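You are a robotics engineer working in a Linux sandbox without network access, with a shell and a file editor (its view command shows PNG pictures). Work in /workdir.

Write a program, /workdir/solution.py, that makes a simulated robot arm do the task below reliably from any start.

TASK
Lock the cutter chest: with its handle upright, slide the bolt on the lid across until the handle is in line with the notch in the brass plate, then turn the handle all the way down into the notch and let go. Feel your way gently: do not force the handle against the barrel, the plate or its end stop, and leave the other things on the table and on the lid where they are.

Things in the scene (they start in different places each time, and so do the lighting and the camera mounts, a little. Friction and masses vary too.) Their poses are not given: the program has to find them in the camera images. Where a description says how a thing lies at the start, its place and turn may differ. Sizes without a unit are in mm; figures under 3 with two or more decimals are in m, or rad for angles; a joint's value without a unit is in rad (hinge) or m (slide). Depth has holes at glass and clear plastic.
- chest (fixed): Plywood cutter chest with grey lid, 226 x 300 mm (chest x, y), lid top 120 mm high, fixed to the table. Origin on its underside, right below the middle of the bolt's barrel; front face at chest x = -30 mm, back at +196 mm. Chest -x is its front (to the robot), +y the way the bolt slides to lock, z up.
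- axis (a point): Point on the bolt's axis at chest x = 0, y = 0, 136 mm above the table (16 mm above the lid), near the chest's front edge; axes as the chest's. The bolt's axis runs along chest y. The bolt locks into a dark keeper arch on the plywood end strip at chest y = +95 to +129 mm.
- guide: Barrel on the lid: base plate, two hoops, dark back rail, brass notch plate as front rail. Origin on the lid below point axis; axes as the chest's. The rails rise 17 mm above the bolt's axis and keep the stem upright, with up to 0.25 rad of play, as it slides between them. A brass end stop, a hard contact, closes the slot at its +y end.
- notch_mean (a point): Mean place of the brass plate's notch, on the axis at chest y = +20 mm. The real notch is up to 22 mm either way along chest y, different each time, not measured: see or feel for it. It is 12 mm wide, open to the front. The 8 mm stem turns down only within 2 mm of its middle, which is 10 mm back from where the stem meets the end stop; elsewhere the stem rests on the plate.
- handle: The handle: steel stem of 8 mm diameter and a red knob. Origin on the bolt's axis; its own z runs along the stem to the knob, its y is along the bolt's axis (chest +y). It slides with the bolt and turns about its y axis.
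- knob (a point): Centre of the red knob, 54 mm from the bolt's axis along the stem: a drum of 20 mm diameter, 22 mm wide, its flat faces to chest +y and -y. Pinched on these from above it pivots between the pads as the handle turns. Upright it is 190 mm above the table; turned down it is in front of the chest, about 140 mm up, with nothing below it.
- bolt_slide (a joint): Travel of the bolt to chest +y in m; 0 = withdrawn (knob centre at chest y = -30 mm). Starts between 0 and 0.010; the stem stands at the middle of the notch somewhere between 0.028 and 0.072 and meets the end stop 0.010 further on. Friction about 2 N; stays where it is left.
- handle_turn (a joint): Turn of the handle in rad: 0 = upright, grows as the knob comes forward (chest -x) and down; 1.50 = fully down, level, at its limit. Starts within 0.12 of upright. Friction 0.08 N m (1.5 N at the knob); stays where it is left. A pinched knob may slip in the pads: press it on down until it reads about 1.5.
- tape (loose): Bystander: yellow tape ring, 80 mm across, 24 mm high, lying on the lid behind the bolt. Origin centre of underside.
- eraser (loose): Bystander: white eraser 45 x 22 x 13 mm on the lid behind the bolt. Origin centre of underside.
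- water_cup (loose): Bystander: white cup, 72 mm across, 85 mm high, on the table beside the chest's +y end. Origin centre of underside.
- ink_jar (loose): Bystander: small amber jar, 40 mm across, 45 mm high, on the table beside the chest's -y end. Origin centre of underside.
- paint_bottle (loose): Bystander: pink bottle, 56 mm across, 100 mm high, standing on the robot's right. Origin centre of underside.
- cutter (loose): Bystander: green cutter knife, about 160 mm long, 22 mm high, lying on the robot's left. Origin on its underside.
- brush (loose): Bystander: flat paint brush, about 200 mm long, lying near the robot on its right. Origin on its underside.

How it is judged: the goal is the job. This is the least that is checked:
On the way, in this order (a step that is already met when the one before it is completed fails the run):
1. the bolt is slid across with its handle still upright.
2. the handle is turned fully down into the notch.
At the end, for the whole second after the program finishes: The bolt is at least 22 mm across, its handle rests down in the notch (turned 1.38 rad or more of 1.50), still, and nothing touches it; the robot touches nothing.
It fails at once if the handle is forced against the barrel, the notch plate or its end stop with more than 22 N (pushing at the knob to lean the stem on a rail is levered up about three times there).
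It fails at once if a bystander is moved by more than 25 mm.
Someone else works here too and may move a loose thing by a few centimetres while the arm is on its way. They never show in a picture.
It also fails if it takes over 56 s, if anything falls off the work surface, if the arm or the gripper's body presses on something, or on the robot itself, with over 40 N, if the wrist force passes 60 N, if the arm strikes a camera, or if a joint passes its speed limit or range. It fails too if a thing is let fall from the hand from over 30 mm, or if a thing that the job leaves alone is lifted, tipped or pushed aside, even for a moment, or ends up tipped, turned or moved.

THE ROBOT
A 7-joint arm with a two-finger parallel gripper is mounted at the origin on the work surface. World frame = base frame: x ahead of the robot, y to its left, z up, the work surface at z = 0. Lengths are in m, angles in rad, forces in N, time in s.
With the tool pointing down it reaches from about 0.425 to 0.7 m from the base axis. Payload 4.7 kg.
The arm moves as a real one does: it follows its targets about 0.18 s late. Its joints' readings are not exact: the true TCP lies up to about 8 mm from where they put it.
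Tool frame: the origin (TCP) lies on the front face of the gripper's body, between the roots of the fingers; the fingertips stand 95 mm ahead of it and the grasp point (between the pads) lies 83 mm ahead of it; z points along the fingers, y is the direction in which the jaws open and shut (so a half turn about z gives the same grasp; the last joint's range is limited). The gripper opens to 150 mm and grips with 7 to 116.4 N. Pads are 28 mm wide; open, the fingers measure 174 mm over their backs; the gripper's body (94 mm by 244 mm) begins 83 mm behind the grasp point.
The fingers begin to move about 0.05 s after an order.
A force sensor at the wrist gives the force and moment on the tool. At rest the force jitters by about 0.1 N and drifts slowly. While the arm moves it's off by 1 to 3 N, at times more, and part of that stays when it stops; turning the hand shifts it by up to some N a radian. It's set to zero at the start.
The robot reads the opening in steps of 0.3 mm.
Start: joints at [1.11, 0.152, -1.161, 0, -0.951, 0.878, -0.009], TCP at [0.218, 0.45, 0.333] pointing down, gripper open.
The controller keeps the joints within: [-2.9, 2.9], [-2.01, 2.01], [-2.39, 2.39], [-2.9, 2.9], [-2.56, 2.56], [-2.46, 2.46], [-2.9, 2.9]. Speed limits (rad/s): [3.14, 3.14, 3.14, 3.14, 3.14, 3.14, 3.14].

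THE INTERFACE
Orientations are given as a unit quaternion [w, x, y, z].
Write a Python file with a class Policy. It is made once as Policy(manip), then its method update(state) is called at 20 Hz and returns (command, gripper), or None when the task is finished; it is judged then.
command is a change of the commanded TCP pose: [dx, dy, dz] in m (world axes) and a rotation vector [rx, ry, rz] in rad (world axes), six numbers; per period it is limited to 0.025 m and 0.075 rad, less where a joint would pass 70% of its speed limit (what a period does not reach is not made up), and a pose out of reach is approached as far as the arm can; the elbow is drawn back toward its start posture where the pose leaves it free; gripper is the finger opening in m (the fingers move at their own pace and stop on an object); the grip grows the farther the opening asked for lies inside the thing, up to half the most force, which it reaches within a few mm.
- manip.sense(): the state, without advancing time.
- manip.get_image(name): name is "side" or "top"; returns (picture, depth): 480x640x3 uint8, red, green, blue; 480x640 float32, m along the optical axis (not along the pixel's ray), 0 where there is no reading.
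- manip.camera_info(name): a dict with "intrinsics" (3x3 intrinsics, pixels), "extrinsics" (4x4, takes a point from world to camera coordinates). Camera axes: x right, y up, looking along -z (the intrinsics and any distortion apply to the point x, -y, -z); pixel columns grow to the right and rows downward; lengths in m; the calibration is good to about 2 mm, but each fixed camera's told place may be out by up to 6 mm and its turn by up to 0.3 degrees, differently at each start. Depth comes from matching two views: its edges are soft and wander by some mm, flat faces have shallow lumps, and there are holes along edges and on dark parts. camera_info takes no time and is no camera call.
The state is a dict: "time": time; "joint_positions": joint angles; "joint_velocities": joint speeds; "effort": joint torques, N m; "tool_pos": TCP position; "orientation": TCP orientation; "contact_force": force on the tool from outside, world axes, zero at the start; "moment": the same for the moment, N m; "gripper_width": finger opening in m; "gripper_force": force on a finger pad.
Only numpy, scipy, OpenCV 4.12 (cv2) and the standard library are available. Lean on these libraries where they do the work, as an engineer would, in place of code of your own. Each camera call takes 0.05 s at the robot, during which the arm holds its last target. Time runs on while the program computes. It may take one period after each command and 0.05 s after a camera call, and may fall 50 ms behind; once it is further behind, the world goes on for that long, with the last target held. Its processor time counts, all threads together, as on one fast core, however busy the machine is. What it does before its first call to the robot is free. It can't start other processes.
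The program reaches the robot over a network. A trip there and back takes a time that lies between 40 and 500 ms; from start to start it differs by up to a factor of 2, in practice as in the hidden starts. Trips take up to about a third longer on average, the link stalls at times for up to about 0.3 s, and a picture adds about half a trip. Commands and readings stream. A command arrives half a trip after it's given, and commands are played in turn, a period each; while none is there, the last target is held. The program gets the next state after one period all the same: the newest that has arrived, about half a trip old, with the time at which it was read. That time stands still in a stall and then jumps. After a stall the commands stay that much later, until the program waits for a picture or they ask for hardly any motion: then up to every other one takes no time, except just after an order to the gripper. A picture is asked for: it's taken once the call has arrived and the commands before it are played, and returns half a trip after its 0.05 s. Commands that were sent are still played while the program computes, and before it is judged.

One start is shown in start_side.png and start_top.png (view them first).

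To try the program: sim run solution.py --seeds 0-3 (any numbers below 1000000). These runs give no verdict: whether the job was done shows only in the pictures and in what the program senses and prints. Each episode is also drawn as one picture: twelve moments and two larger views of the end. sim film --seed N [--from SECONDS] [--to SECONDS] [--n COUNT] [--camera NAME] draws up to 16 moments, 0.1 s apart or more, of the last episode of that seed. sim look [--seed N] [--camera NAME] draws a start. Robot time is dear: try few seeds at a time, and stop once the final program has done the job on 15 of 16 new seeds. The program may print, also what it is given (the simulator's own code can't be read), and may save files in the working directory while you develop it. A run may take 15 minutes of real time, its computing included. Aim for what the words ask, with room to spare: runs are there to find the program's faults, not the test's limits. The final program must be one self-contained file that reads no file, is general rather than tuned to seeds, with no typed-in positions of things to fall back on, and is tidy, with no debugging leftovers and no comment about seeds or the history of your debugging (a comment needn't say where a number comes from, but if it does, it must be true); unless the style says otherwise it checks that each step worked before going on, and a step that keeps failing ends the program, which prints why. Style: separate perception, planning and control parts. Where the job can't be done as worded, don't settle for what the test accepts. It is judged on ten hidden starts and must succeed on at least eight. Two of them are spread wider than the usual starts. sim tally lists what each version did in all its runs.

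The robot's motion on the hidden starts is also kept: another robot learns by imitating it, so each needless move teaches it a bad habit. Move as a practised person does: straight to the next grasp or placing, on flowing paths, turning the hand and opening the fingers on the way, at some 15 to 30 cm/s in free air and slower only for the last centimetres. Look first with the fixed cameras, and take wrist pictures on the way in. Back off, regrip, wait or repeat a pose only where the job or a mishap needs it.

View /workdir/start_side.png

View /workdir/start_top.png

```bash
cd /workdir; ls -la; sim --help; sim run --help; sim film --help; sim look --help; python -V; nproc
```

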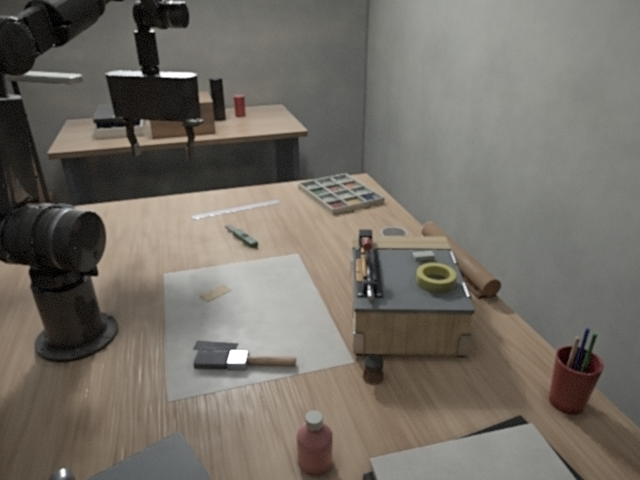

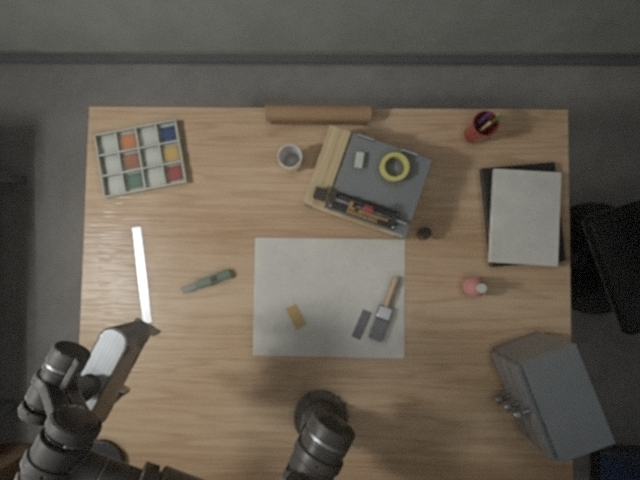

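```text
total 788
drwxr-xr-x  3 agent agent   4096 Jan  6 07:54 .
drwxr-xr-x 23 root  root    4096 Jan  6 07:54 ..
drwxr-xr-x  2 agent agent   4096 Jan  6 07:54 pics
-rw-r--r--  1 agent agent 383600 Jan  1  1970 start_side.png
-rw-r--r--  1 agent agent 406714 Jan  1  1970 start_top.png
usage: sim [-h] {run,look,film,tally} ...

positional arguments:
  {run,look,film,tally}

options:
  -h, --help            show this help message and exit
usage: sim run [-h] [--seeds SEEDS] [--film] program

positional arguments:
  program

options:
  -h, --help     show this help message and exit
  --seeds SEEDS
  --film
usage: sim film [-h] [--seed SEED] [--from START] [--to STOP] [--n N]
                [--camera CAMERA]

options:
  -h, --help       show this help message and exit
  --seed SEED
  --from START
  --to STOP
  --n N
  --camera CAMERA
usage: sim look [-h] [--seed SEED] [--camera CAMERA]

options:
  -h, --help       show this help message and exit
  --seed SEED
  --camera CAMERA
Python 3.13.15
4
```

```bash
cd /workdir; mkdir -p data; cat > grab.py <<'E'
import numpy as np, time, pickle, os
class Policy:
    def __init__(s, m):
        s.m=m
        d={'state':m.sense()}
        for n in ('side','top'):
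            d[n]=[m.get_image(n) for _ in range(2)]
            d[n+'_info']=m.camera_info(n)
            print(n, m.sense()['time'], d[n+'_info'])
        print(d['state'])
        k=len(os.listdir('/workdir/data'))
        pickle.dump(d,open('/workdir/data/g%d_%d.pkl'%(k,time.time()*1000%100000),'wb'))
    def update(s, st):
        return None
E
sim run grab.py --seeds 0-5; ls data pics; sim look --seed 1
```

```text
seed 0: ran (2.18 s)
  peaks (forces smoothed over 0.04 s; joint_speed as a share of its limit): {'wrist_N': 0.1, 'joint_speed': 0.0}
  printed:
    side 0.3833 {'intrinsics': array([[501.81847484,   0.        , 323.02065859],
           [  0.        , 501.81847484, 241.18237574],
           [  0.        ,   0.        ,   1.        ]]), 'extrinsics': array([[ 0.96233977, -0.27172854,  0.00810931, -0.54221721],
           [ 0.12085272,  0.45434526,  0.88258994, -0.17541104],
           [-0.2435093 , -0.84837137,  0.47007365, -1.0792022 ],
           [ 0.        ,  0.        ,  0.        ,  1.        ]])}
    top 0.8167 {'intrinsics': array([[418.11959552,   0.        , 320.68485647],
           [  0.        , 418.11959552, 238.42670213],
           [  0.        ,   0.        ,   1.        ]]), 'extrinsics': array([[-0.00734925, -0.99997085,  0.00206975, -0.01213516],
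           [ 0.99634641, -0.00714646,  0.08510437, -0.56500456],
           [-0.0850871 ,  0.00268764,  0.99636989, -1.22370021],
           [ 0.        ,  0.        ,  0.        ,  1.        ]])}
    {'time': 0.0, 'joint_positions': array([ 1.10904543,  0.15832699, -1.16093585,  0.00443461, -0.95621494,
            0.88064754, -0.00933232]), 'joint_velocities': array([-1.21163489e-03, -1.96512670e-05,  1.03157285e-03, -1.42457269e-04,
            6.64454769e-04,  5.01947504e-04,  9.56871698e-05]), 'effort': array([ -0.05394141, -28.6019784 ,  34.70952546,  -0.89970945,
             2.92429116,   0.04755955,   0.05219385]), 'tool_pos': array([0.21638078, 0.44866864, 0.3295019 ]), 'orientation': array([-0.0073153 , -0.53096451,  0.84736019, -0.00196958]), 'contact_force': array([0., 0., 0.]), 'moment': array([-0.00348258, -0.00225266, -0.00523835]), 'gripper_force': 0.0, 'gripper_width': 0.15008}
seed 1: ran (1.91 s)
  peaks (forces smoothed over 0.04 s; joint_speed as a share of its limit): {'wrist_N': 0.1, 'joint_speed': 0.0}
  printed:
    side 0.2583 {'intrinsics': array([[501.81847484,   0.        , 323.02065859],
           [  0.        , 501.81847484, 241.18237574],
           [  0.        ,   0.        ,   1.        ]]), 'extrinsics': array([[ 0.95748281, -0.28746957, -0.02424695, -0.5298833 ],
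           [ 0.15909686,  0.45605346,  0.87561603, -0.19889006],
           [-0.24065506, -0.84224491,  0.48239886, -1.0771846 ],
           [ 0.        ,  0.        ,  0.        ,  1.        ]])}
    top 0.5667 {'intrinsics': array([[418.11959552,   0.        , 320.68485647],
           [  0.        , 418.11959552, 238.42670213],
           [  0.        ,   0.        ,   1.        ]]), 'extrinsics': array([[-2.01134610e-02, -9.99794202e-01, -2.64624231e-03,
             9.97333060e-03],
           [ 9.95297808e-01, -2.02736992e-02,  9.47166866e-02,
            -5.61231626e-01],
           [-9.47508432e-02, -7.28718786e-04,  9.95500752e-01,
            -1.24082531e+00],
           [ 0.00000000e+00,  0.00000000e+00,  0.00000000e+00,
             1.00000000e+00]])}
    {'time': 0.0, 'joint_positions': array([ 1.10904697,  0.1583284 , -1.16093799,  0.00443308, -0.95621451,
            0.88065159, -0.00933535]), 'joint_velocities': array([-0.0010696 ,  0.00034106,  0.00288469,  0.00069781,  0.00078638,
           -0.00023532,  0.00037396]), 'effort': array([ -0.04632002, -28.54526807,  34.73678819,  -0.83220212,
             2.97480802,   0.06934029,   0.05130592]), 'tool_pos': array([0.21637998, 0.44866753, 0.32950031]), 'orientation': array([-0.00731797, -0.53096626,  0.84735907, -0.00197207]), 'contact_force': array([0., 0., 0.]), 'moment': array([ 0.00516926, -0.01182702,  0.00349914]), 'gripper_force': 0.0, 'gripper_width': 0.15008}
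seed 2: ran (2.09 s)
  peaks (forces smoothed over 0.04 s; joint_speed as a share of its limit): {'wrist_N': 0.1, 'joint_speed': 0.0}
  printed:
    side 0.4083 {'intrinsics': array([[501.81847484,   0.        , 323.02065859],
           [  0.        , 501.81847484, 241.18237574],
           [  0.        ,   0.        ,   1.        ]]), 'extrinsics': array([[ 0.95772712, -0.28742779,  0.01200139, -0.5501561 ],
           [ 0.13394461,  0.48245515,  0.86561878, -0.17969635],
           [-0.25459302, -0.82741906,  0.50055979, -1.07987373],
           [ 0.        ,  0.        ,  0.        ,  1.        ]])}
    top 0.7583 {'intrinsics': array([[418.11959552,   0.        , 320.68485647],
           [  0.        , 418.11959552, 238.42670213],
           [  0.        ,   0.        ,   1.        ]]), 'extrinsics': array([[ 0.01457452, -0.9995556 ,  0.02600353, -0.02560129],
           [ 0.9958121 ,  0.01685755,  0.08985588, -0.56725437],
           [-0.0902543 ,  0.02458502,  0.99561526, -1.24756973],
           [ 0.        ,  0.        ,  0.        ,  1.        ]])}
    {'time': 0.0, 'joint_positions': array([ 1.10904903,  0.15832845, -1.160937  ,  0.00443446, -0.95621617,
            0.88065282, -0.00933433]), 'joint_velocities': array([ 3.65139465e-04,  7.28600211e-04,  2.41806330e-03, -8.50562597e-04,
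            6.66474553e-04, -7.30921172e-04,  7.37151970e-05]), 'effort': array([-5.49644836e-02, -2.85973217e+01,  3.46520301e+01, -9.00328022e-01,
            2.93982757e+00,  5.14083962e-02, -9.14735578e-03]), 'tool_pos': array([0.21637833, 0.44866761, 0.32950058]), 'orientation': array([-0.00731915, -0.53096685,  0.84735869, -0.00197203]), 'contact_force': array([0., 0., 0.]), 'moment': array([ 0.00130186,  0.00679189, -0.00369912]), 'gripper_force': 0.0, 'gripper_width': 0.15008}
seed 3: ran (2.04 s)
  peaks (forces smoothed over 0.04 s; joint_speed as a share of its limit): {'wrist_N': 0.1, 'joint_speed': 0.0}
  printed:
    side 0.325 {'intrinsics': array([[501.81847484,   0.        , 323.02065859],
           [  0.        , 501.81847484, 241.18237574],
           [  0.        ,   0.        ,   1.        ]]), 'extrinsics': array([[ 0.95879497, -0.28389712,  0.01070642, -0.52854366],
           [ 0.1252771 ,  0.45631647,  0.88095456, -0.18255816],
           [-0.25498598, -0.84331353,  0.47307974, -1.05844489],
           [ 0.        ,  0.        ,  0.        ,  1.        ]])}
    top 0.6917 {'intrinsics': array([[418.11959552,   0.        , 320.68485647],
           [  0.        , 418.11959552, 238.42670213],
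           [  0.        ,   0.        ,   1.        ]]), 'extrinsics': array([[ 0.02339625, -0.99968826, -0.00871762, -0.00176246],
           [ 0.99792607,  0.02283017,  0.06018588, -0.54258755],
           [-0.05996809, -0.01010766,  0.99814912, -1.26434607],
           [ 0.        ,  0.        ,  0.        ,  1.        ]])}
    {'time': 0.0, 'joint_positions': array([ 1.10904754,  0.15832818, -1.16093853,  0.00443429, -0.95621244,
            0.88065079, -0.00933384]), 'joint_velocities': array([-1.41863659e-04,  9.20297040e-04,  1.64430427e-03, -6.24414304e-04,
            1.95900821e-04, -1.56357863e-03, -5.29492752e-05]), 'effort': array([ 2.61130001e-03, -2.85731045e+01,  3.46816379e+01, -9.52118901e-01,
            2.93835320e+00,  8.43245044e-02,  6.31416103e-02]), 'tool_pos': array([0.21637968, 0.44866853, 0.32950035]), 'orientation': array([-0.00731719, -0.530966  ,  0.84735924, -0.00197091]), 'contact_force': array([0., 0., 0.]), 'moment': array([-0.00344037, -0.00478273, -0.00731362]), 'gripper_force': 0.0, 'gripper_width': 0.15008}
seed 4: ran (1.99 s)
  peaks (forces smoothed over 0.04 s; joint_speed as a share of its limit): {'wrist_N': 0.1, 'joint_speed': 0.0}
  printed:
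    side 0.3083 {'intrinsics': array([[501.81847484,   0.        , 323.02065859],
           [  0.        , 501.81847484, 241.18237574],
           [  0.        ,   0.        ,   1.        ]]), 'extrinsics': array([[ 9.72452599e-01, -2.33099655e-01,  7.01977986e-04,
            -5.19922179e-01],
           [ 1.12312681e-01,  4.71184254e-01,  8.74854994e-01,
            -1.72312579e-01],
           [-2.04259159e-01, -8.50676172e-01,  4.84384400e-01,
            -1.12382892e+00],
           [ 0.00000000e+00,  0.00000000e+00,  0.00000000e+00,
             1.00000000e+00]])}
    top 0.6417 {'intrinsics': array([[418.11959552,   0.        , 320.68485647],
           [  0.        , 418.11959552, 238.42670213],
           [  0.        ,   0.        ,   1.        ]]), 'extrinsics': array([[ 0.012025  , -0.9998179 , -0.01481794, -0.00158764],
           [ 0.99511171,  0.01051309,  0.09819449, -0.56680518],
           [-0.09802082, -0.01592629,  0.99505692, -1.24232307],
           [ 0.        ,  0.        ,  0.        ,  1.        ]])}
    {'time': 0.0, 'joint_positions': array([ 1.10904733,  0.15832846, -1.16093743,  0.00443552, -0.95621419,
            0.88065068, -0.00933717]), 'joint_velocities': array([-5.21167565e-04, -4.87121938e-05,  1.39007064e-03,  8.66161020e-05,
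            5.68422452e-04, -1.16715652e-03, -5.54676374e-05]), 'effort': array([-3.46129910e-02, -2.86432177e+01,  3.46609141e+01, -8.89928006e-01,
            2.91255496e+00,  1.26066413e-01, -2.28854301e-02]), 'tool_pos': array([0.21637927, 0.44866843, 0.32950054]), 'orientation': array([-0.00731785, -0.53096745,  0.84735832, -0.00197061]), 'contact_force': array([0., 0., 0.]), 'moment': array([ 0.01358445, -0.00975692,  0.01458814]), 'gripper_force': 0.0, 'gripper_width': 0.15008}
seed 5: ran (2.18 s)
  peaks (forces smoothed over 0.04 s; joint_speed as a share of its limit): {'wrist_N': 0.1, 'joint_speed': 0.0}
  printed:
    side 0.4833 {'intrinsics': array([[501.81847484,   0.        , 323.02065859],
           [  0.        , 501.81847484, 241.18237574],
           [  0.        ,   0.        ,   1.        ]]), 'extrinsics': array([[ 0.95570391, -0.29344307, -0.02282994, -0.5207624 ],
           [ 0.15647988,  0.44087179,  0.88382471, -0.21915318],
           [-0.24928716, -0.84824715,  0.46726083, -1.07986144],
           [ 0.        ,  0.        ,  0.        ,  1.        ]])}
    top 0.8417 {'intrinsics': array([[418.11959552,   0.        , 320.68485647],
           [  0.        , 418.11959552, 238.42670213],
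           [  0.        ,   0.        ,   1.        ]]), 'extrinsics': array([[-0.01619163, -0.99971693,  0.0174327 , -0.00547043],
           [ 0.9966481 , -0.01473873,  0.08046947, -0.55248423],
           [-0.08018976,  0.0186772 ,  0.99660462, -1.23914252],
           [ 0.        ,  0.        ,  0.        ,  1.        ]])}
    {'time': 0.0, 'joint_positions': array([ 1.10904766,  0.15832684, -1.16093783,  0.00443195, -0.9562139 ,
            0.88064876, -0.00933764]), 'joint_velocities': array([-0.00071675, -0.00047837,  0.00213135, -0.0001576 ,  0.00062404,
           -0.00219762, -0.00061861]), 'effort': array([-1.09592475e-02, -2.86569917e+01,  3.47128901e+01, -9.78222340e-01,
            2.90232144e+00,  3.73244736e-02,  7.53364850e-02]), 'tool_pos': array([0.21638041, 0.44866827, 0.3295012 ]), 'orientation': array([-0.00731549, -0.53096741,  0.84735837, -0.00197118]), 'contact_force': array([0., 0., 0.]), 'moment': array([-0.00114804,  0.00307295,  0.00492596]), 'gripper_force': 0.0, 'gripper_width': 0.15008}
6 run
data:
g0_12912.pkl
g1_13067.pkl
g2_13082.pkl
g3_13126.pkl
g4_16379.pkl
g5_16503.pkl

pics:
picture: /workdir/pics/look_1.png
```

```bash
cd /workdir; cat > viz.py <<'E'
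import pickle,glob,numpy as np,cv2
def cloud(dep,info):
    K=info['intrinsics'];E=np.linalg.inv(info['extrinsics'])
    v,u=np.mgrid[:480,:640]
    p=np.stack([(u-K[0,2])/K[0,0]*dep,-(v-K[1,2])/K[1,1]*dep,-dep],-1)
    return p@E[:3,:3].T+E[:3,3]
def proj(p,info):
    K=info['intrinsics'];E=info['extrinsics'];c=E[:3,:3]@p+E[:3,3]
    return K[0,2]+K[0,0]*c[0]/-c[2],K[1,2]+K[1,1]*c[1]/c[2]
if __name__=='__main__':
  for n in('top','side'):
    rows=[]
    for f in sorted(glob.glob('data/g*.pkl'))[:6]:
        d=pickle.load(open(f,'rb'));im,dep=d[n][0];P=cloud(dep,d[n+'_info'])
        Pt=cloud(d['top'][0][1],d['top_info'])
        m=(abs(Pt[...,2]-.12)<.01)&(Pt[...,0]>.4)&(abs(Pt[...,1])<.3)
        c=np.median(Pt[m],0);print(c)
        u,v=map(int,proj(c,d[n+'_info']))
        s=np.s_[v-80:v+80,u-80:u+80]
        h=cv2.applyColorMap(np.clip((P[...,2]-.09)/.12*255,0,255).astype('u1'),cv2.COLORMAP_TURBO);h[dep==0]=0
        rows.append(np.vstack([cv2.resize(a[s],None,fx=4,fy=4,interpolation=cv2.INTER_CUBIC if i==0 else 0) for i,a in enumerate((im[...,::-1],h))]))
    cv2.imwrite(f'pics/{n}A.png',np.hstack(rows[:3]));cv2.imwrite(f'pics/{n}B.png',np.hstack(rows[3:]))
E
python viz.py
```

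View /workdir/pics/topA.png

View /workdir/pics/sideA.png

View /workdir/pics/look_1.png

```text
[0.66009449 0.0355291  0.1257402 ]
[0.59192216 0.03521255 0.12293046]
[0.5760358  0.13803779 0.11709507]
[ 0.6670613  -0.05993355  0.11680778]
[0.65763863 0.01285614 0.11522075]
[ 0.65413393 -0.01311425  0.11485472]
[0.66009449 0.0355291  0.1257402 ]
[0.59192216 0.03521255 0.12293046]
[0.5760358  0.13803779 0.11709507]
[ 0.6670613  -0.05993355  0.11680778]
[0.65763863 0.01285614 0.11522075]
[ 0.65413393 -0.01311425  0.11485472]
```

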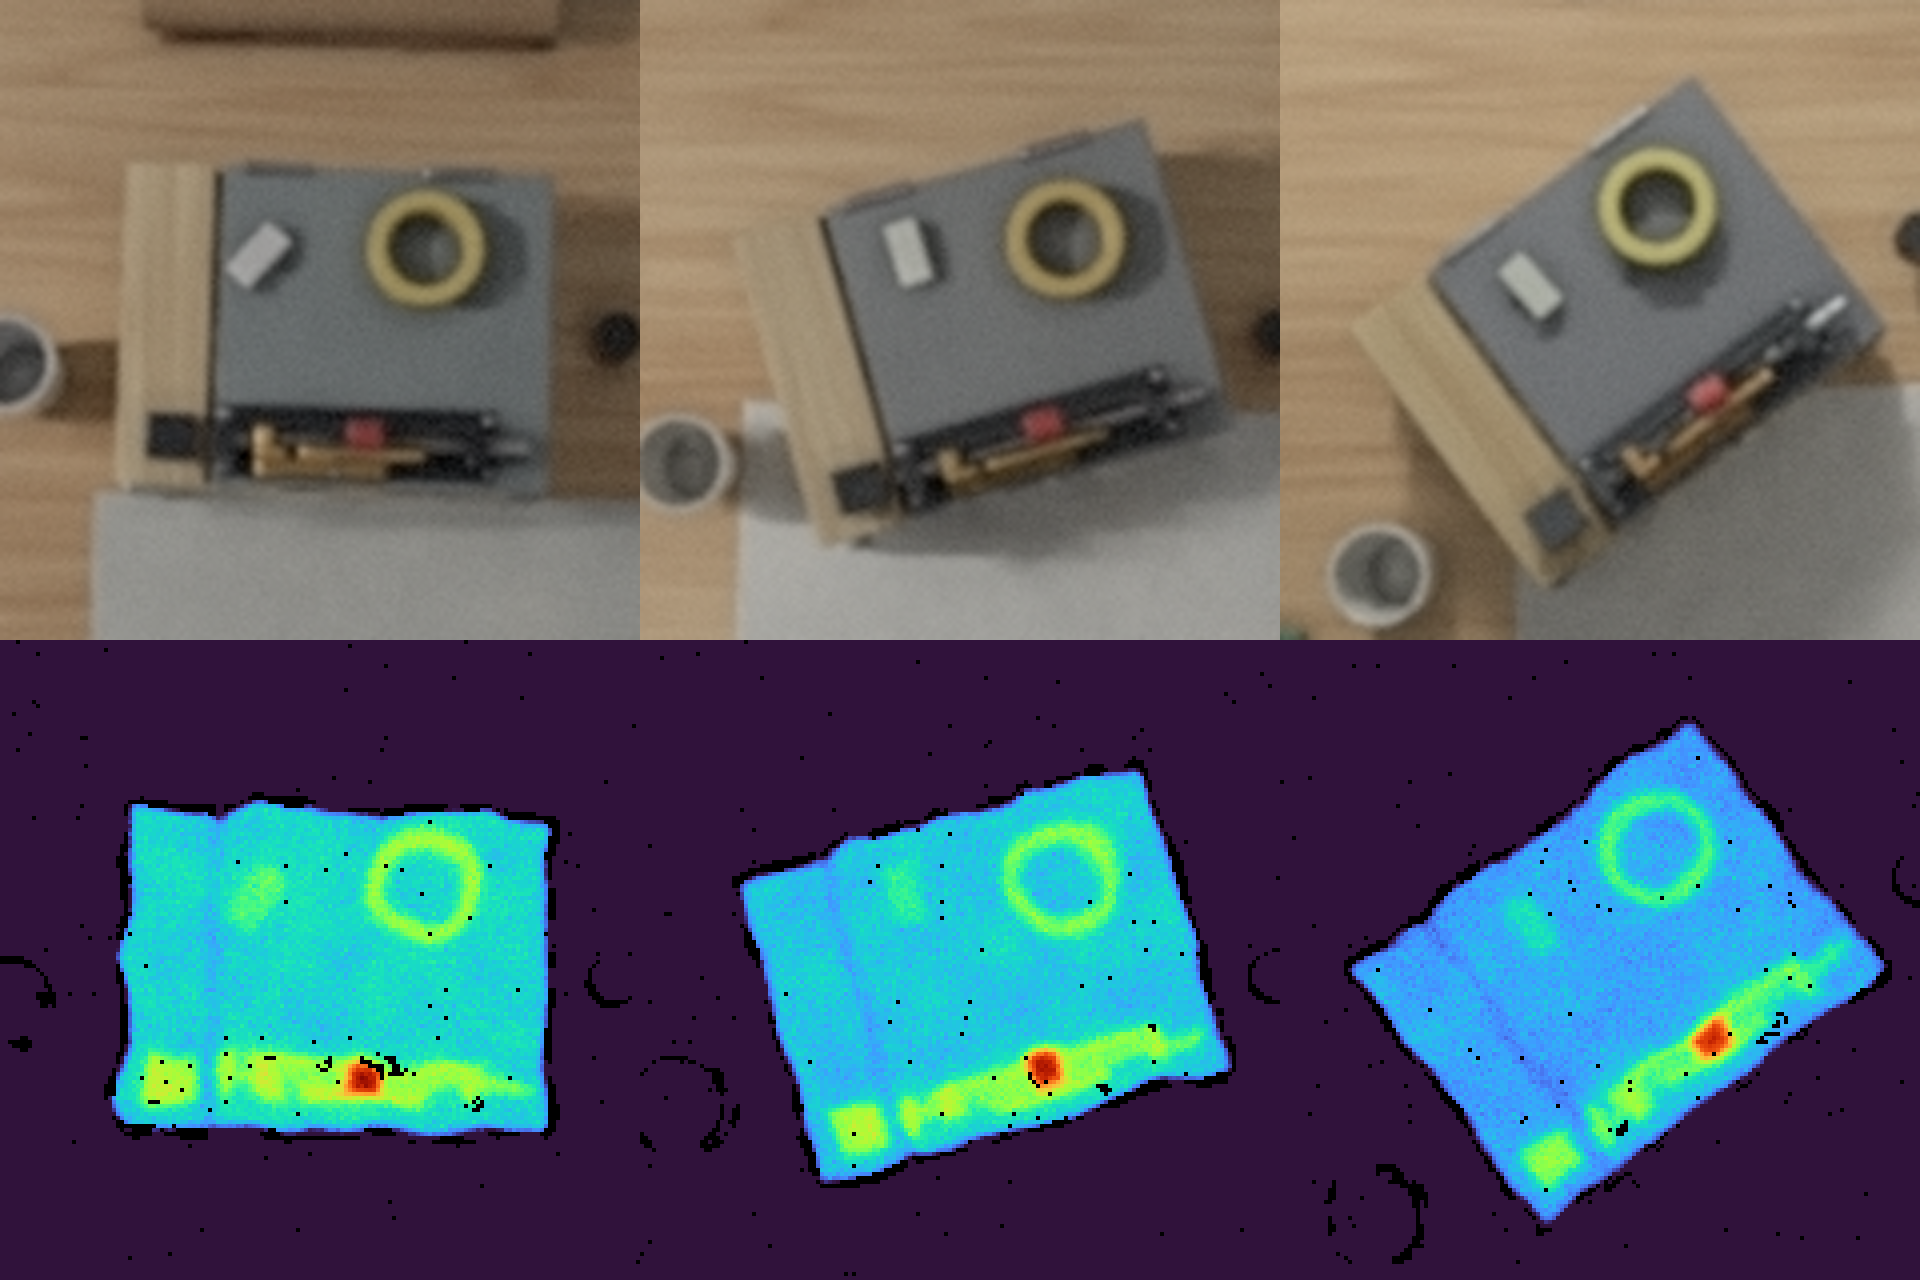

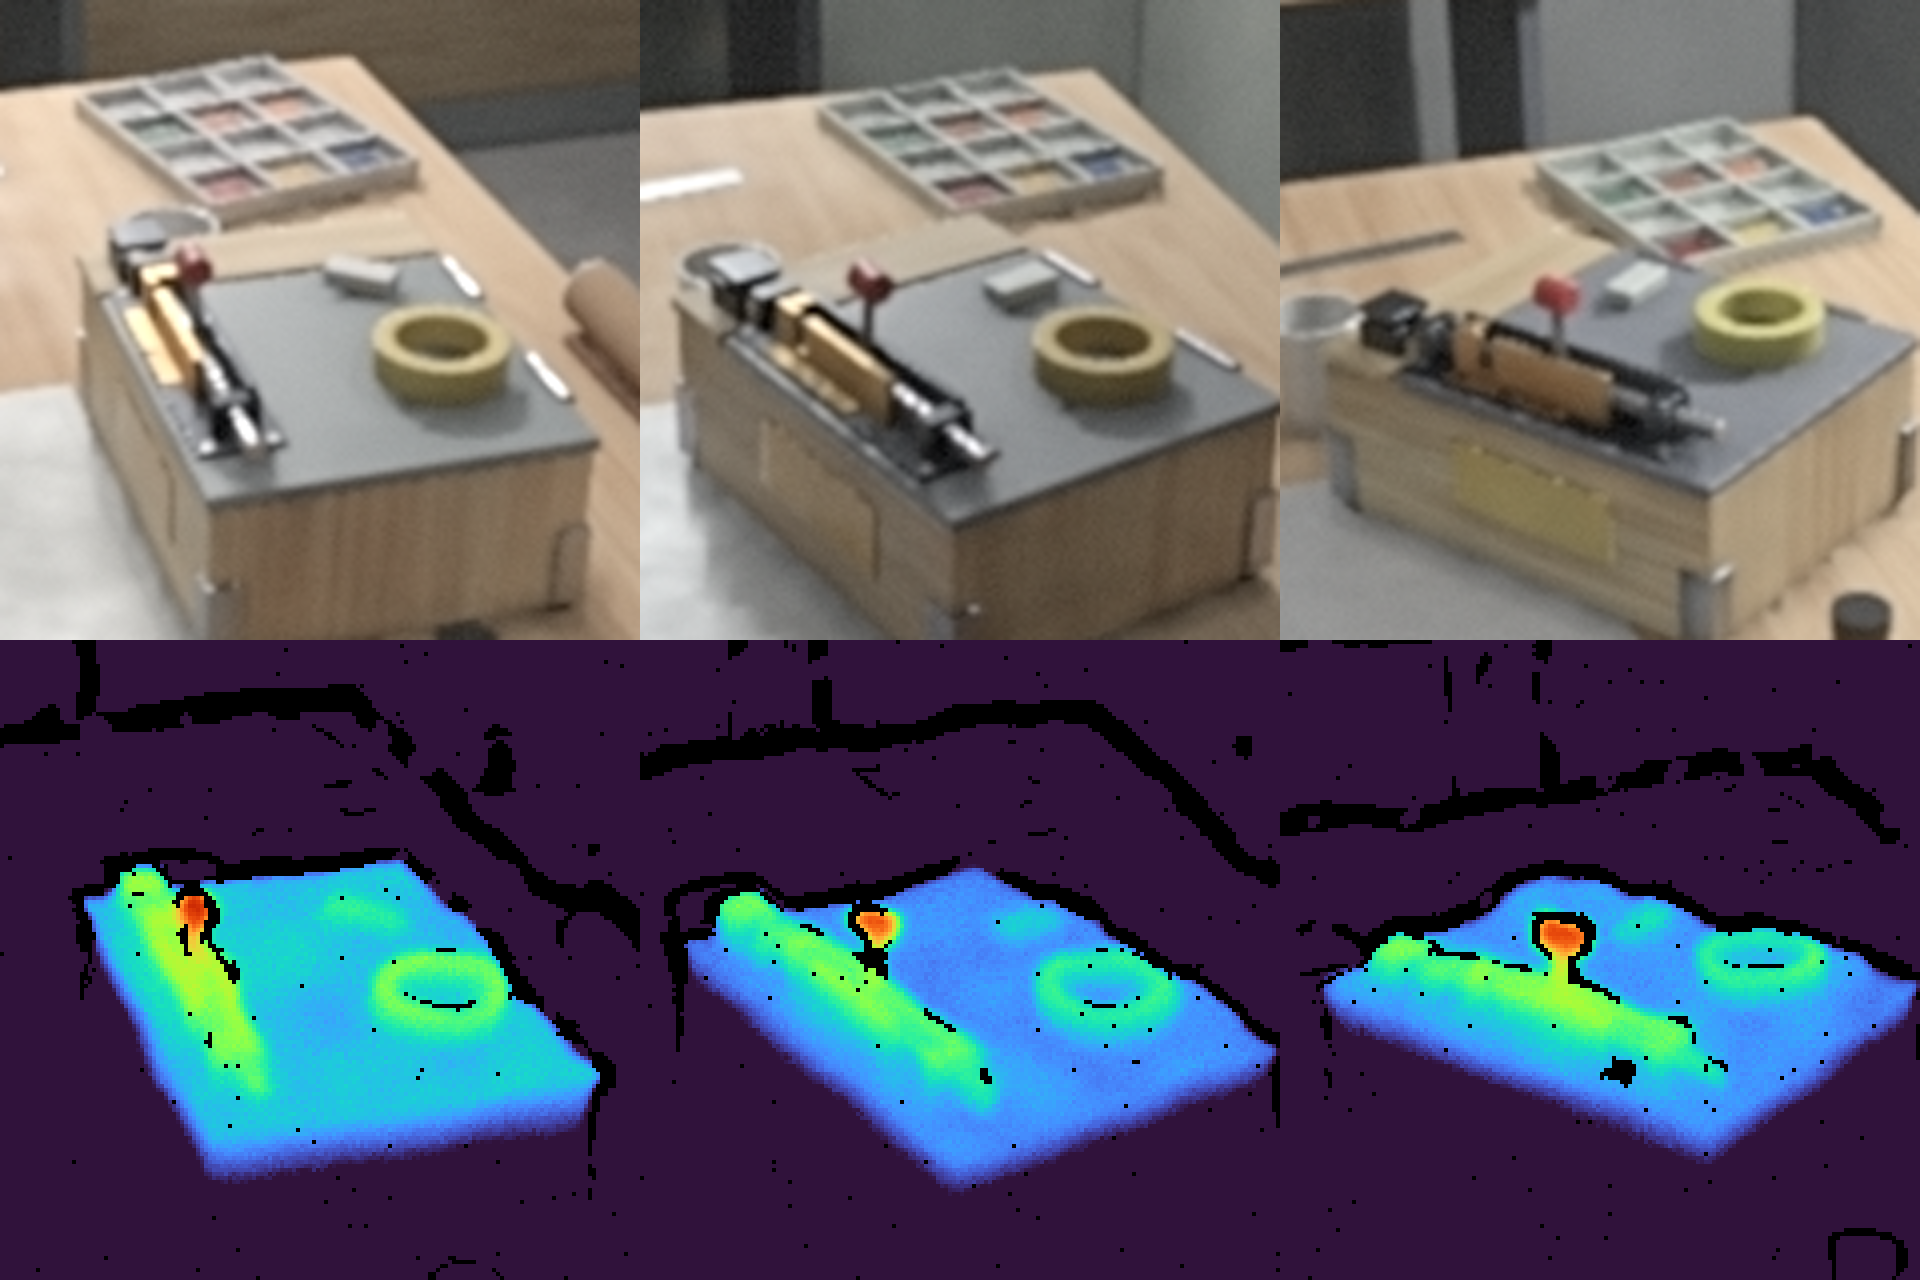

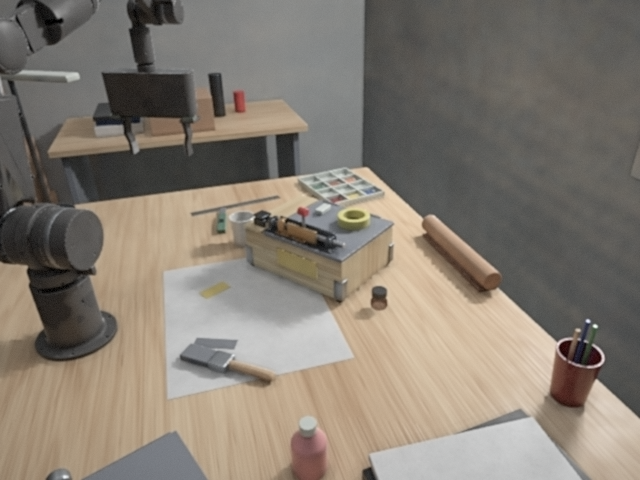

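```bash
cd /workdir; cat > p1.py <<'E'
import pickle,glob,numpy as np,cv2
from viz import *
from scipy import ndimage as ni
from scipy.optimize import least_squares
def projN(p,info):
    K=info['intrinsics'];E=info['extrinsics'];c=p@E[:3,:3].T+E[:3,3]
    return K[0,2]+K[0,0]*c[...,0]/-c[...,2],K[1,2]+K[1,1]*c[...,1]/c[...,2]
def ray(u,v,info,z):
    K=info['intrinsics'];E=np.linalg.inv(info['extrinsics'])
    d=E[:3,:3]@[(u-K[0,2])/K[0,0],-(v-K[1,2])/K[1,1],-1];return E[:3,3]+d*(z-E[2,3])/d[2]
rows=[]
for f in sorted(glob.glob('data/g*.pkl')):
    d=pickle.load(open(f,'rb'));print(f)
    for n in('top','side'):
        im,dep=d[n][0];info=d[n+'_info'];P=cloud(dep,info)
        m=(dep>0)&(abs(P[...,2])<.02)&(P[...,0]>.15)&(P[...,0]<.85)&(abs(P[...,1])<.45)
        Q=P[m][::7];A=np.c_[Q[:,0]-.55,Q[:,1],np.ones(len(Q))]
        r=least_squares(lambda w:A@w-Q[:,2],np.zeros(3),loss='cauchy',f_scale=.002)
        lid=(dep>0)&(abs(P[...,2]-.12-r.x[2])<.012)&(P[...,0]>.3)
        L,k=ni.label(lid);lid=L==np.argmax(np.bincount(L[lid]))
        lz=np.median(P[lid][:,2])
        I=im.astype(float);red=(I[...,0]-I[...,1])/(I.sum(-1)+20)
        km=(P[...,2]>.175)&(P[...,2]<.22)&(np.linalg.norm(P[...,:2]-P[lid][:,:2].mean(0),axis=-1)<.15)&(dep>0)
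        km2=ni.binary_dilation(km,iterations=3)&(red>.15)
        v,u=ni.center_of_mass(km2)
        kp=ray(u,v,info,.19+lz-.12)
        print(n,'plane',(r.x*1000).round(1),'lid',round(lz*1000,1),'knob',(kp*1000).round(1),km2.sum(),(np.median(P[km],0)*1000).round(1))
        if n=='top':
            xy=P[(dep>0)&ni.binary_fill_holes(ni.binary_dilation(lid,iterations=2))&(P[...,2]>lz-.03)][:,:2]
            (cx,cy),(w,h),a=cv2.minAreaRect(xy.astype('f4'));a=np.radians(a+(90 if w>h else 0));a=(a+np.pi/2)%np.pi-np.pi/2
            print('  rect',cx,cy,w,h,np.degrees(a))
            ex=np.array([np.cos(a),np.sin(a),0]);ey=np.array([-ex[1],ex[0],0]);o=np.array([cx,cy,lz-.12])-.083*ex
            print('  knob chest',(kp-o)@ex,(kp-o)@ey)
            X,Y=np.meshgrid(np.arange(.04,-.05,-.00033),np.arange(.16,-.16,-.00033),indexing='ij')
            u,v=projN(o+X[...,None]*ex+Y[...,None]*ey+[0,0,.153],info)
            R=cv2.remap(im[...,::-1].copy(),u.astype('f4'),v.astype('f4'),cv2.INTER_CUBIC)
            R=cv2.convertScaleAbs(R,alpha=1.4)
            for y in np.arange(-.15,.151,.01): c=int((.16-y)/.00033);cv2.line(R,(c,0),(c,20 if abs(y)<.001 else 8),(0,255,0))
            cv2.line(R,(0,121),(30,121),(0,255,0))
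            rows.append(R)
cv2.imwrite('pics/rect.png',np.hstack([np.vstack(rows[:3]),np.vstack(rows[3:6])]))
E
python p1.py
```

View /workdir/pics/rect.png

```text
data/g0_12912.pkl
top plane [3.6 0.7 6.9] lid 126.4 knob [572.8   4.2 196.4] 70 [570.    7.9 193.2]
  rect 0.6618414521217346 0.029521793127059937 0.3103826940059662 0.2396336942911148 -0.5049591064453384
  knob chest -0.005835989688653751 -0.026124860007725764
side plane [3.4 1.4 2.9] lid 122.6 knob [566.6  -3.  192.6] 25 [568.3   4.6 187.7]
data/g1_13067.pkl
top plane [-1.5 -3.2  3.6] lid 123.2 knob [517.9 -24.1 193.2] 73 [515.9 -23.6 191.7]
  rect 0.589118242263794 0.02160675823688507 0.2374545782804489 0.3100953996181488 16.808803558349602
  knob chest 0.0016340294811969225 -0.023159493718923112
side plane [ 0.7 -5.  -7.6] lid 112.5 knob [519.6 -18.3 182.5] 30 [522.3 -16.6 182.4]
data/g2_13082.pkl
top plane [-2.6  4.9 -3.8] lid 116.8 knob [517.4  55.6 186.8] 58 [515.8  56.1 188.9]
  rect 0.5743849277496338 0.1296483874320984 0.2414669394493103 0.30999940633773804 36.43040847778321
  knob chest -0.00680907079625906 -0.02573537582117088
side plane [-3.6  0.2 -3.2] lid 115.2 knob [523.1  47.8 185.2] 54 [526.5  45.3 184.8]
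data/g3_13126.pkl
top plane [-0.6  1.4 -3. ] lid 116.6 knob [575.9 -47.8 186.6] 88 [574.3 -48.2 189. ]
  rect 0.6668416261672974 -0.05929923057556152 0.3140352666378021 0.23968364298343658 -24.77369689941404
  knob chest -0.004373792884289245 -0.02764754047050111
side plane [-4.9  2.7 -0.2] lid 118.4 knob [569.2 -52.6 188.4] 37 [567.8 -50.9 188.6]
data/g4_16379.pkl
top plane [-2.8 -0.2 -4.8] lid 114.7 knob [572.1 -13.9 184.7] 77 [570.9 -11.7 186.4]
  rect 0.6556915044784546 0.015224367380142212 0.2402576506137848 0.3100874125957489 1.6320316791534368
  knob chest -0.0013888248752512986 -0.026730014602105782
side plane [-2.2  3.6 -0.3] lid 119.4 knob [nan nan nan] 0 [573.4 -14.9 189.1]
data/g5_16503.pkl
top plane [-0.5 -0.1 -6.1] lid 114.3 knob [569.  -47.2 184.3] 78 [565.5 -46.5 187.5]
  rect 0.6494388580322266 -0.016322419047355652 0.2410474419593811 0.31263142824172974 3.3118612766265834
  knob chest 0.0009316146248010435 -0.02616740968609233
side plane [1.2 3.  1. ] lid 120.5 knob [568.7 -42.  190.5] 34 [568.3 -46.1 186.3]
scipy/ndimage/_measurements.py:1550: RuntimeWarning: invalid value encountered in scalar divide
  results = [sum_labels(input * grids[dir].astype(float), labels, index) / normalizer
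```

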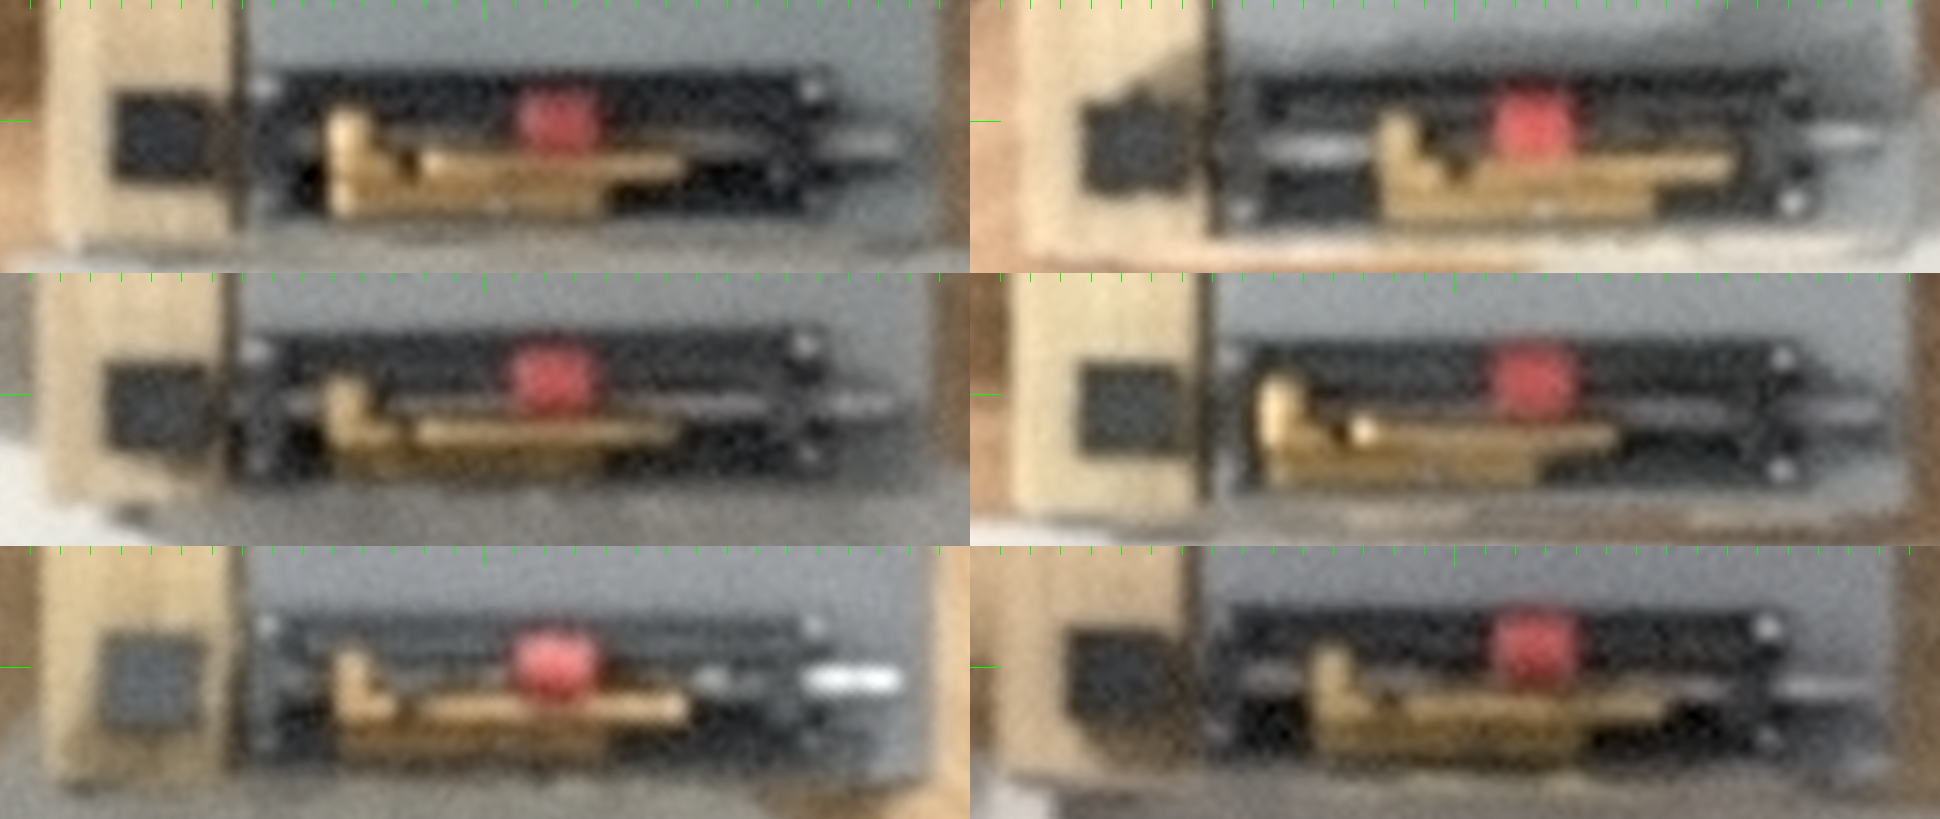

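```bash
cd /workdir; cat > part_perc.py <<'E'
"""Lock the cutter chest: pinch the knob, slide the bolt to the notch, turn the handle down.

Perception finds the chest, the knob and the notch in the fixed cameras. Planning makes
the timed paths. Control plays them over the delayed link and feels for the contacts.
"""
from dataclasses import dataclass

import cv2
import numpy as np
from scipy import ndimage
from scipy.optimize import least_squares
from scipy.spatial.transform import Rotation

UP = np.array([0.0, 0.0, 1.0])

# The chest and its bolt (m, rad), in chest axes.
CHEST_SIZE = (0.226, 0.300)
CHEST_MIDDLE_X = 0.083
LID_Z = 0.120
AXIS_Z = 0.136
RAIL_Z = 0.153
STEM = 0.054
KNOB_WIDTH = 0.022
NOTCH_TO_STOP = 0.010
TURN_DOWN = 1.50
RAIL_X = -0.0095          # middle of the brass rail


class Failure(Exception):
    """A step did not work; the message says why."""


# ----------------------------------------------------------------------------- perception

class View:
    """One picture with depth, its camera levelled against the table top."""

    def __init__(self, manip, name):
        picture, self.depth = manip.get_image(name)
        self.picture = picture.astype(np.float32)
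        info = manip.camera_info(name)
        self.K = np.asarray(info["intrinsics"])
        pose = np.linalg.inv(info["extrinsics"])
        self.axes = pose[:3, :3] * [1, -1, -1]
        self.centre = pose[:3, 3].copy()
        self._level()

    def rays(self, u, v):
        x = (u - self.K[0, 2]) / self.K[0, 0]
        y = (v - self.K[1, 2]) / self.K[1, 1]
        return np.stack([x, y, np.ones_like(x)], -1) @ self.axes.T

    def points(self, step=1):
        """World point of every step-th pixel; NaN where there is no depth."""
        v, u = np.mgrid[0:self.depth.shape[0]:step, 0:self.depth.shape[1]:step]
        depth = self.depth[::step, ::step]
        return self.centre + self.rays(u, v) * np.where(depth > 0, depth, np.nan)[..., None]

    def sample(self, image, points):
        """The image's values where the world points appear."""
        c = (points - self.centre) @ self.axes
        uv = (c[..., :2] / c[..., 2:] * self.K.diagonal()[:2] + self.K[:2, 2]).astype(np.float32)
        return cv2.remap(image, uv, None, cv2.INTER_CUBIC)

    def _level(self):
        p = self.points(8).reshape(-1, 3)
        p = p[(np.abs(p[:, 2]) < 0.02) & (np.abs(p[:, 0] - 0.5) < 0.35) & (np.abs(p[:, 1]) < 0.5)]
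        if len(p) < 100:
            raise Failure("the table top is not in view")
        terms = np.c_[p[:, :2] - self.centre[:2], np.ones(len(p))]
        sx, sy, height = least_squares(lambda w: terms @ w - p[:, 2], np.zeros(3),
                                       jac=lambda w: terms.copy(), loss="soft_l1", f_scale=0.001).x
        self.axes = Rotation.from_rotvec([-sy, sx, 0]).as_matrix() @ self.axes
        self.centre[2] -= height


@dataclass
class Frame:
    """Chest axes on the table."""
    origin: np.ndarray
    yaw: float

    @property
    def axes(self):
        return Rotation.from_rotvec(self.yaw * UP).as_matrix()

    def local(self, point):
        return (point - self.origin) @ self.axes

    def grid(self, xs, ys, z):
        x, y = np.meshgrid(xs, ys, indexing="ij")
        return self.origin + np.stack([x, y, np.full_like(x, z)], -1) @ self.axes.T


@dataclass
class Bolt:
    """What the cameras tell about the bolt."""
    axes: np.ndarray      # chest axes, as columns
    knob: np.ndarray      # centre of the knob
    turn: float           # turn of the handle
    travel: float         # slide from here to the notch


def find_chest(top):
    """Rough chest frame from the lid's outline in depth."""
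    points = top.points(2)
    labels, count = ndimage.label((points[..., 2] > LID_Z - 0.012) & (points[..., 2] < RAIL_Z + 0.06))
    best, best_misfit = None, 0.06
    for label in np.flatnonzero(np.bincount(labels.ravel())[1:] > 500) + 1:
        blob = points[labels == label]
        middle, size, angle = cv2.minAreaRect(blob[:, :2].astype(np.float32))
        misfit = np.abs(np.sort(size) - CHEST_SIZE).sum()
        if misfit < best_misfit:
            best, best_misfit = (blob, middle, np.radians(angle + 90 * (size[0] > size[1]))), misfit
    if best is None:
        raise Failure("no chest in the top picture")
    blob, middle, yaw = best
    high = blob[blob[:, 2] > AXIS_Z + STEM - 0.012]
    if not len(high):
        raise Failure("no upright handle on the chest")
    knob = np.median(high, axis=0)
    if (knob[:2] - middle) @ [np.cos(yaw), np.sin(yaw)] > 0:
        yaw += np.pi
    origin = np.r_[middle - CHEST_MIDDLE_X * np.array([np.cos(yaw), np.sin(yaw)]), 0.0]
    return Frame(origin, yaw), knob


def refine_yaw(top, chest):
    """Turn the frame until the edges in the picture run along its axes."""
    grey = np.sqrt(top.picture.mean(axis=2))
    xs, ys = np.arange(-0.04, 0.205, 0.002), np.arange(-0.16, 0.16, 0.002)
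    yaws = chest.yaw + np.radians(np.arange(-4, 4.1, 0.5))
    sharpness = []
    for yaw in yaws:
        patch = top.sample(grey, Frame(chest.origin, yaw).grid(xs, ys, LID_Z))
        sharpness.append(sum(np.square(np.diff(patch.mean(axis=a))).sum() for a in (0, 1)))
    i = np.clip(np.argmax(sharpness), 2, len(yaws) - 3)
    a, b, _ = np.polyfit(yaws[i - 2:i + 3] - yaws[i], sharpness[i - 2:i + 3], 2)
    return Frame(chest.origin, yaws[i] + np.clip(-b / (2 * a), -0.01, 0.01))


def knob_ray(view, near, reach):
    """Unit ray to the red knob, looked for within reach of a point; None if it does not show."""
    ahead = (near - view.centre) / np.linalg.norm(near - view.centre)
    right = np.cross(ahead, view.axes[:, 1])
    right /= np.linalg.norm(right)
    a, b = np.meshgrid(*[np.arange(-reach, reach, 0.001)] * 2)
    spots = near + a[..., None] * right + b[..., None] * np.cross(ahead, right)
    r, g, b = np.moveaxis(cv2.GaussianBlur(view.sample(view.picture, spots), (0, 0), 1.5), -1, 0)
    red = (r - g) - 1.2 * np.maximum(g - b, 0)
    if red.max() < 15:
        return None
    labels, _ = ndimage.label(red > 0.45 * red.max())
    blob = labels == labels.flat[np.argmax(red)]
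    if not 100 < blob.sum() < 900:
        return None
    ray = spots[blob].mean(axis=0) - view.centre
    return ray / np.linalg.norm(ray)


def at_height(view, ray, z):
    return view.centre + ray * (z - view.centre[2]) / ray[2]


def find_notch(top, chest):
    """Chest x of the bolt's axis and chest y of the notch, by matching the brass plate's shape."""
    cell = 0.0005
    xs, ys = np.arange(-0.045, 0.030, cell), np.arange(-0.125, 0.092, cell)
    r, g, b = np.moveaxis(top.sample(top.picture, chest.grid(xs, ys, RAIL_Z)), -1, 0)
    brass = np.maximum(np.minimum(r - b, 2.5 * (g - b)), 0)
    x, y = np.meshgrid(np.arange(-0.018, 0.016, cell), np.arange(-0.104, 0.036, cell), indexing="ij")
    rail = (np.abs(x - RAIL_X) < 0.0035) & (y > -0.092) & (y < 0.026) & (np.abs(y) > 0.006)
    stop = (x > RAIL_X) & (x < 0.010) & (y > 0.014) & (y < 0.026)
    foot = (x < RAIL_X) & (y > -0.066) & (y < 0.026)
    shape = cv2.GaussianBlur(np.maximum(rail | stop, 0.6 * foot).astype(np.float32), (0, 0), 0.0025 / cell)
    _, score, _, (j, i) = cv2.minMaxLoc(cv2.matchTemplate(brass, shape, cv2.TM_CCOEFF_NORMED))
    if score < 0.6:
        raise Failure("the brass plate does not show in the top picture")
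    DBG.update(brass=brass, shape=shape, score=score, ij=(i, j))
    return xs[i] - x[0, 0], ys[j] - y[0, 0]


def find_bolt(top, side):
    chest, rough_knob = find_chest(top)
    chest = refine_yaw(top, chest)
    ray = knob_ray(top, rough_knob, 0.025)
    if ray is None:
        raise Failure("no red knob in the top picture")
    knob = at_height(top, ray, AXIS_Z + STEM)
    axis_x, notch_y = find_notch(top, chest)
    knob_x, knob_y, _ = chest.local(knob)
    turn = np.clip((axis_x - knob_x) / STEM, -0.12, 0.12)

    # The cameras' places err independently: go half way to the side camera's line of sight.
    ray = knob_ray(side, knob, 0.030)
    DBG.update(chest=chest, loc=(axis_x, notch_y, knob_x, knob_y), ktop=knob, kside=None if ray is None else at_height(side, ray, knob[2]))
    if ray is not None:
        miss = side.centre + ray * ((knob - side.centre) @ ray) - knob
        knob = knob + 0.5 * miss * [1, 1, 0]
    return Bolt(chest.axes, knob, turn, notch_y - knob_y)

DBG = {}
E
cat > t1.py <<'E'
import pickle,glob,time,numpy as np,cv2,sys
from part_perc import *
np.set_printoptions(precision=1,suppress=True)
class M:
    def __init__(s,d,k):s.d=d;s.k=k
    def get_image(s,n):return s.d[n][s.k]
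    def camera_info(s,n):return s.d[n+'_info']
rows=[]
for f in sorted(glob.glob('data/g*.pkl')):
  d=pickle.load(open(f,'rb'))
  for k in range(len(d['top'])):
    t=time.process_time();m=M(d,k);T=View(m,'top');S=View(m,'side');b=find_bolt(T,S);t=time.process_time()-t
    print(f[5:12],'%.2fs yaw %.2f turn %.3f trav %.1f sc %.2f'%(t,np.degrees(DBG['chest'].yaw),b.turn,b.travel*1e3,DBG['score']),np.array(DBG['loc'])*1e3,DBG['ktop']*1e3,None if DBG['kside'] is None else (DBG['kside']-DBG['ktop'])*1e3, 'lid %.1f'%(1e3*np.nanmedian(T.sample(T.points()[...,2].astype('f4'),DBG['chest'].grid(np.arange(.03,.18,.005),np.arange(-.13,.13,.005),.12)))))
  B=cv2.cvtColor(np.clip(DBG['brass']*2.5,0,255).astype('u1'),cv2.COLOR_GRAY2BGR);i,j=DBG['ij']
  c,_=cv2.findContours((DBG['shape']>.45).astype('u1'),0,1);cv2.drawContours(B,c,-1,(0,0,255),1,offset=(j,i));rows.append(B)
while len(rows)%3:rows.append(rows[0]*0)
cv2.imwrite('pics/rect.png',cv2.resize(np.vstack([np.hstack(rows[i:i+3]) for i in range(0,len(rows),3)]),None,fx=1.4,fy=1.4))
E
python t1.py
```

View /workdir/pics/rect.png

```text
g0_1291 0.04s yaw 359.26 turn 0.019 trav 50.0 sc 0.92 [  1.5  26.    0.5 -24. ] [570.    4.5 190. ] [-4.3 -1.7  0. ] lid 119.5
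g0_1291 0.03s yaw 359.23 turn 0.021 trav 49.9 sc 0.92 [ -2.   26.5  -3.1 -23.4] [570.8   5.5 190. ] [-5.1 -2.3  0. ] lid 119.7
g1_1306 0.03s yaw 17.35 turn -0.068 trav 48.6 sc 0.92 [  1.5  27.5   5.2 -21.1] [520.1 -19.5 190. ] [-1.8  7.9  0. ] lid 119.8
g1_1306 0.03s yaw 17.34 turn -0.071 trav 48.3 sc 0.92 [  1.   28.    4.8 -20.3] [520.1 -19.2 190. ] [-0.9  7.9  0. ] lid 120.0
g2_1308 0.03s yaw 36.30 turn 0.017 trav 47.0 sc 0.91 [ -0.5  24.   -1.4 -23. ] [520.9  54.1 190. ] [  4.8 -10.8   0. ] lid 120.2
g2_1308 0.03s yaw 36.26 turn 0.010 trav 47.0 sc 0.91 [  1.   24.    0.5 -23. ] [520.9  54.  190. ] [  4.7 -11.1   0. ] lid 119.9
g3_1312 0.03s yaw 336.14 turn 0.011 trav 25.8 sc 0.91 [  0.5   0.5  -0.1 -25.3] [575.4 -47.9 190. ] [-1.2  1.5  0. ] lid 119.6
g3_1312 0.03s yaw 336.22 turn 0.008 trav 25.8 sc 0.91 [ -2.    2.   -2.4 -23.8] [574.6 -47.8 190. ] [0.5 3.2 0. ] lid 119.7
g4_1637 0.03s yaw 1.47 turn -0.046 trav 64.8 sc 0.91 [ -1.   40.5   1.5 -24.3] [576.  -13.6 190. ] [-2.6 -3.7  0. ] lid 119.5
g4_1637 0.03s yaw 1.45 turn -0.047 trav 65.0 sc 0.91 [  2.5  39.    5.  -26. ] [576.7 -13.4 190. ] [-3.1 -4.2  0. ] lid 119.7
g5_1650 0.03s yaw 2.15 turn -0.084 trav 46.1 sc 0.91 [  2.   21.5   6.5 -24.6] [571.5 -45.7 190. ] [-2.8  5.3  0. ] lid 120.4
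g5_1650 0.03s yaw 2.17 turn -0.074 trav 45.9 sc 0.91 [  0.5  20.5   4.5 -25.4] [572.5 -46.2 190. ] [-3.6  5.5  0. ] lid 120.4
```

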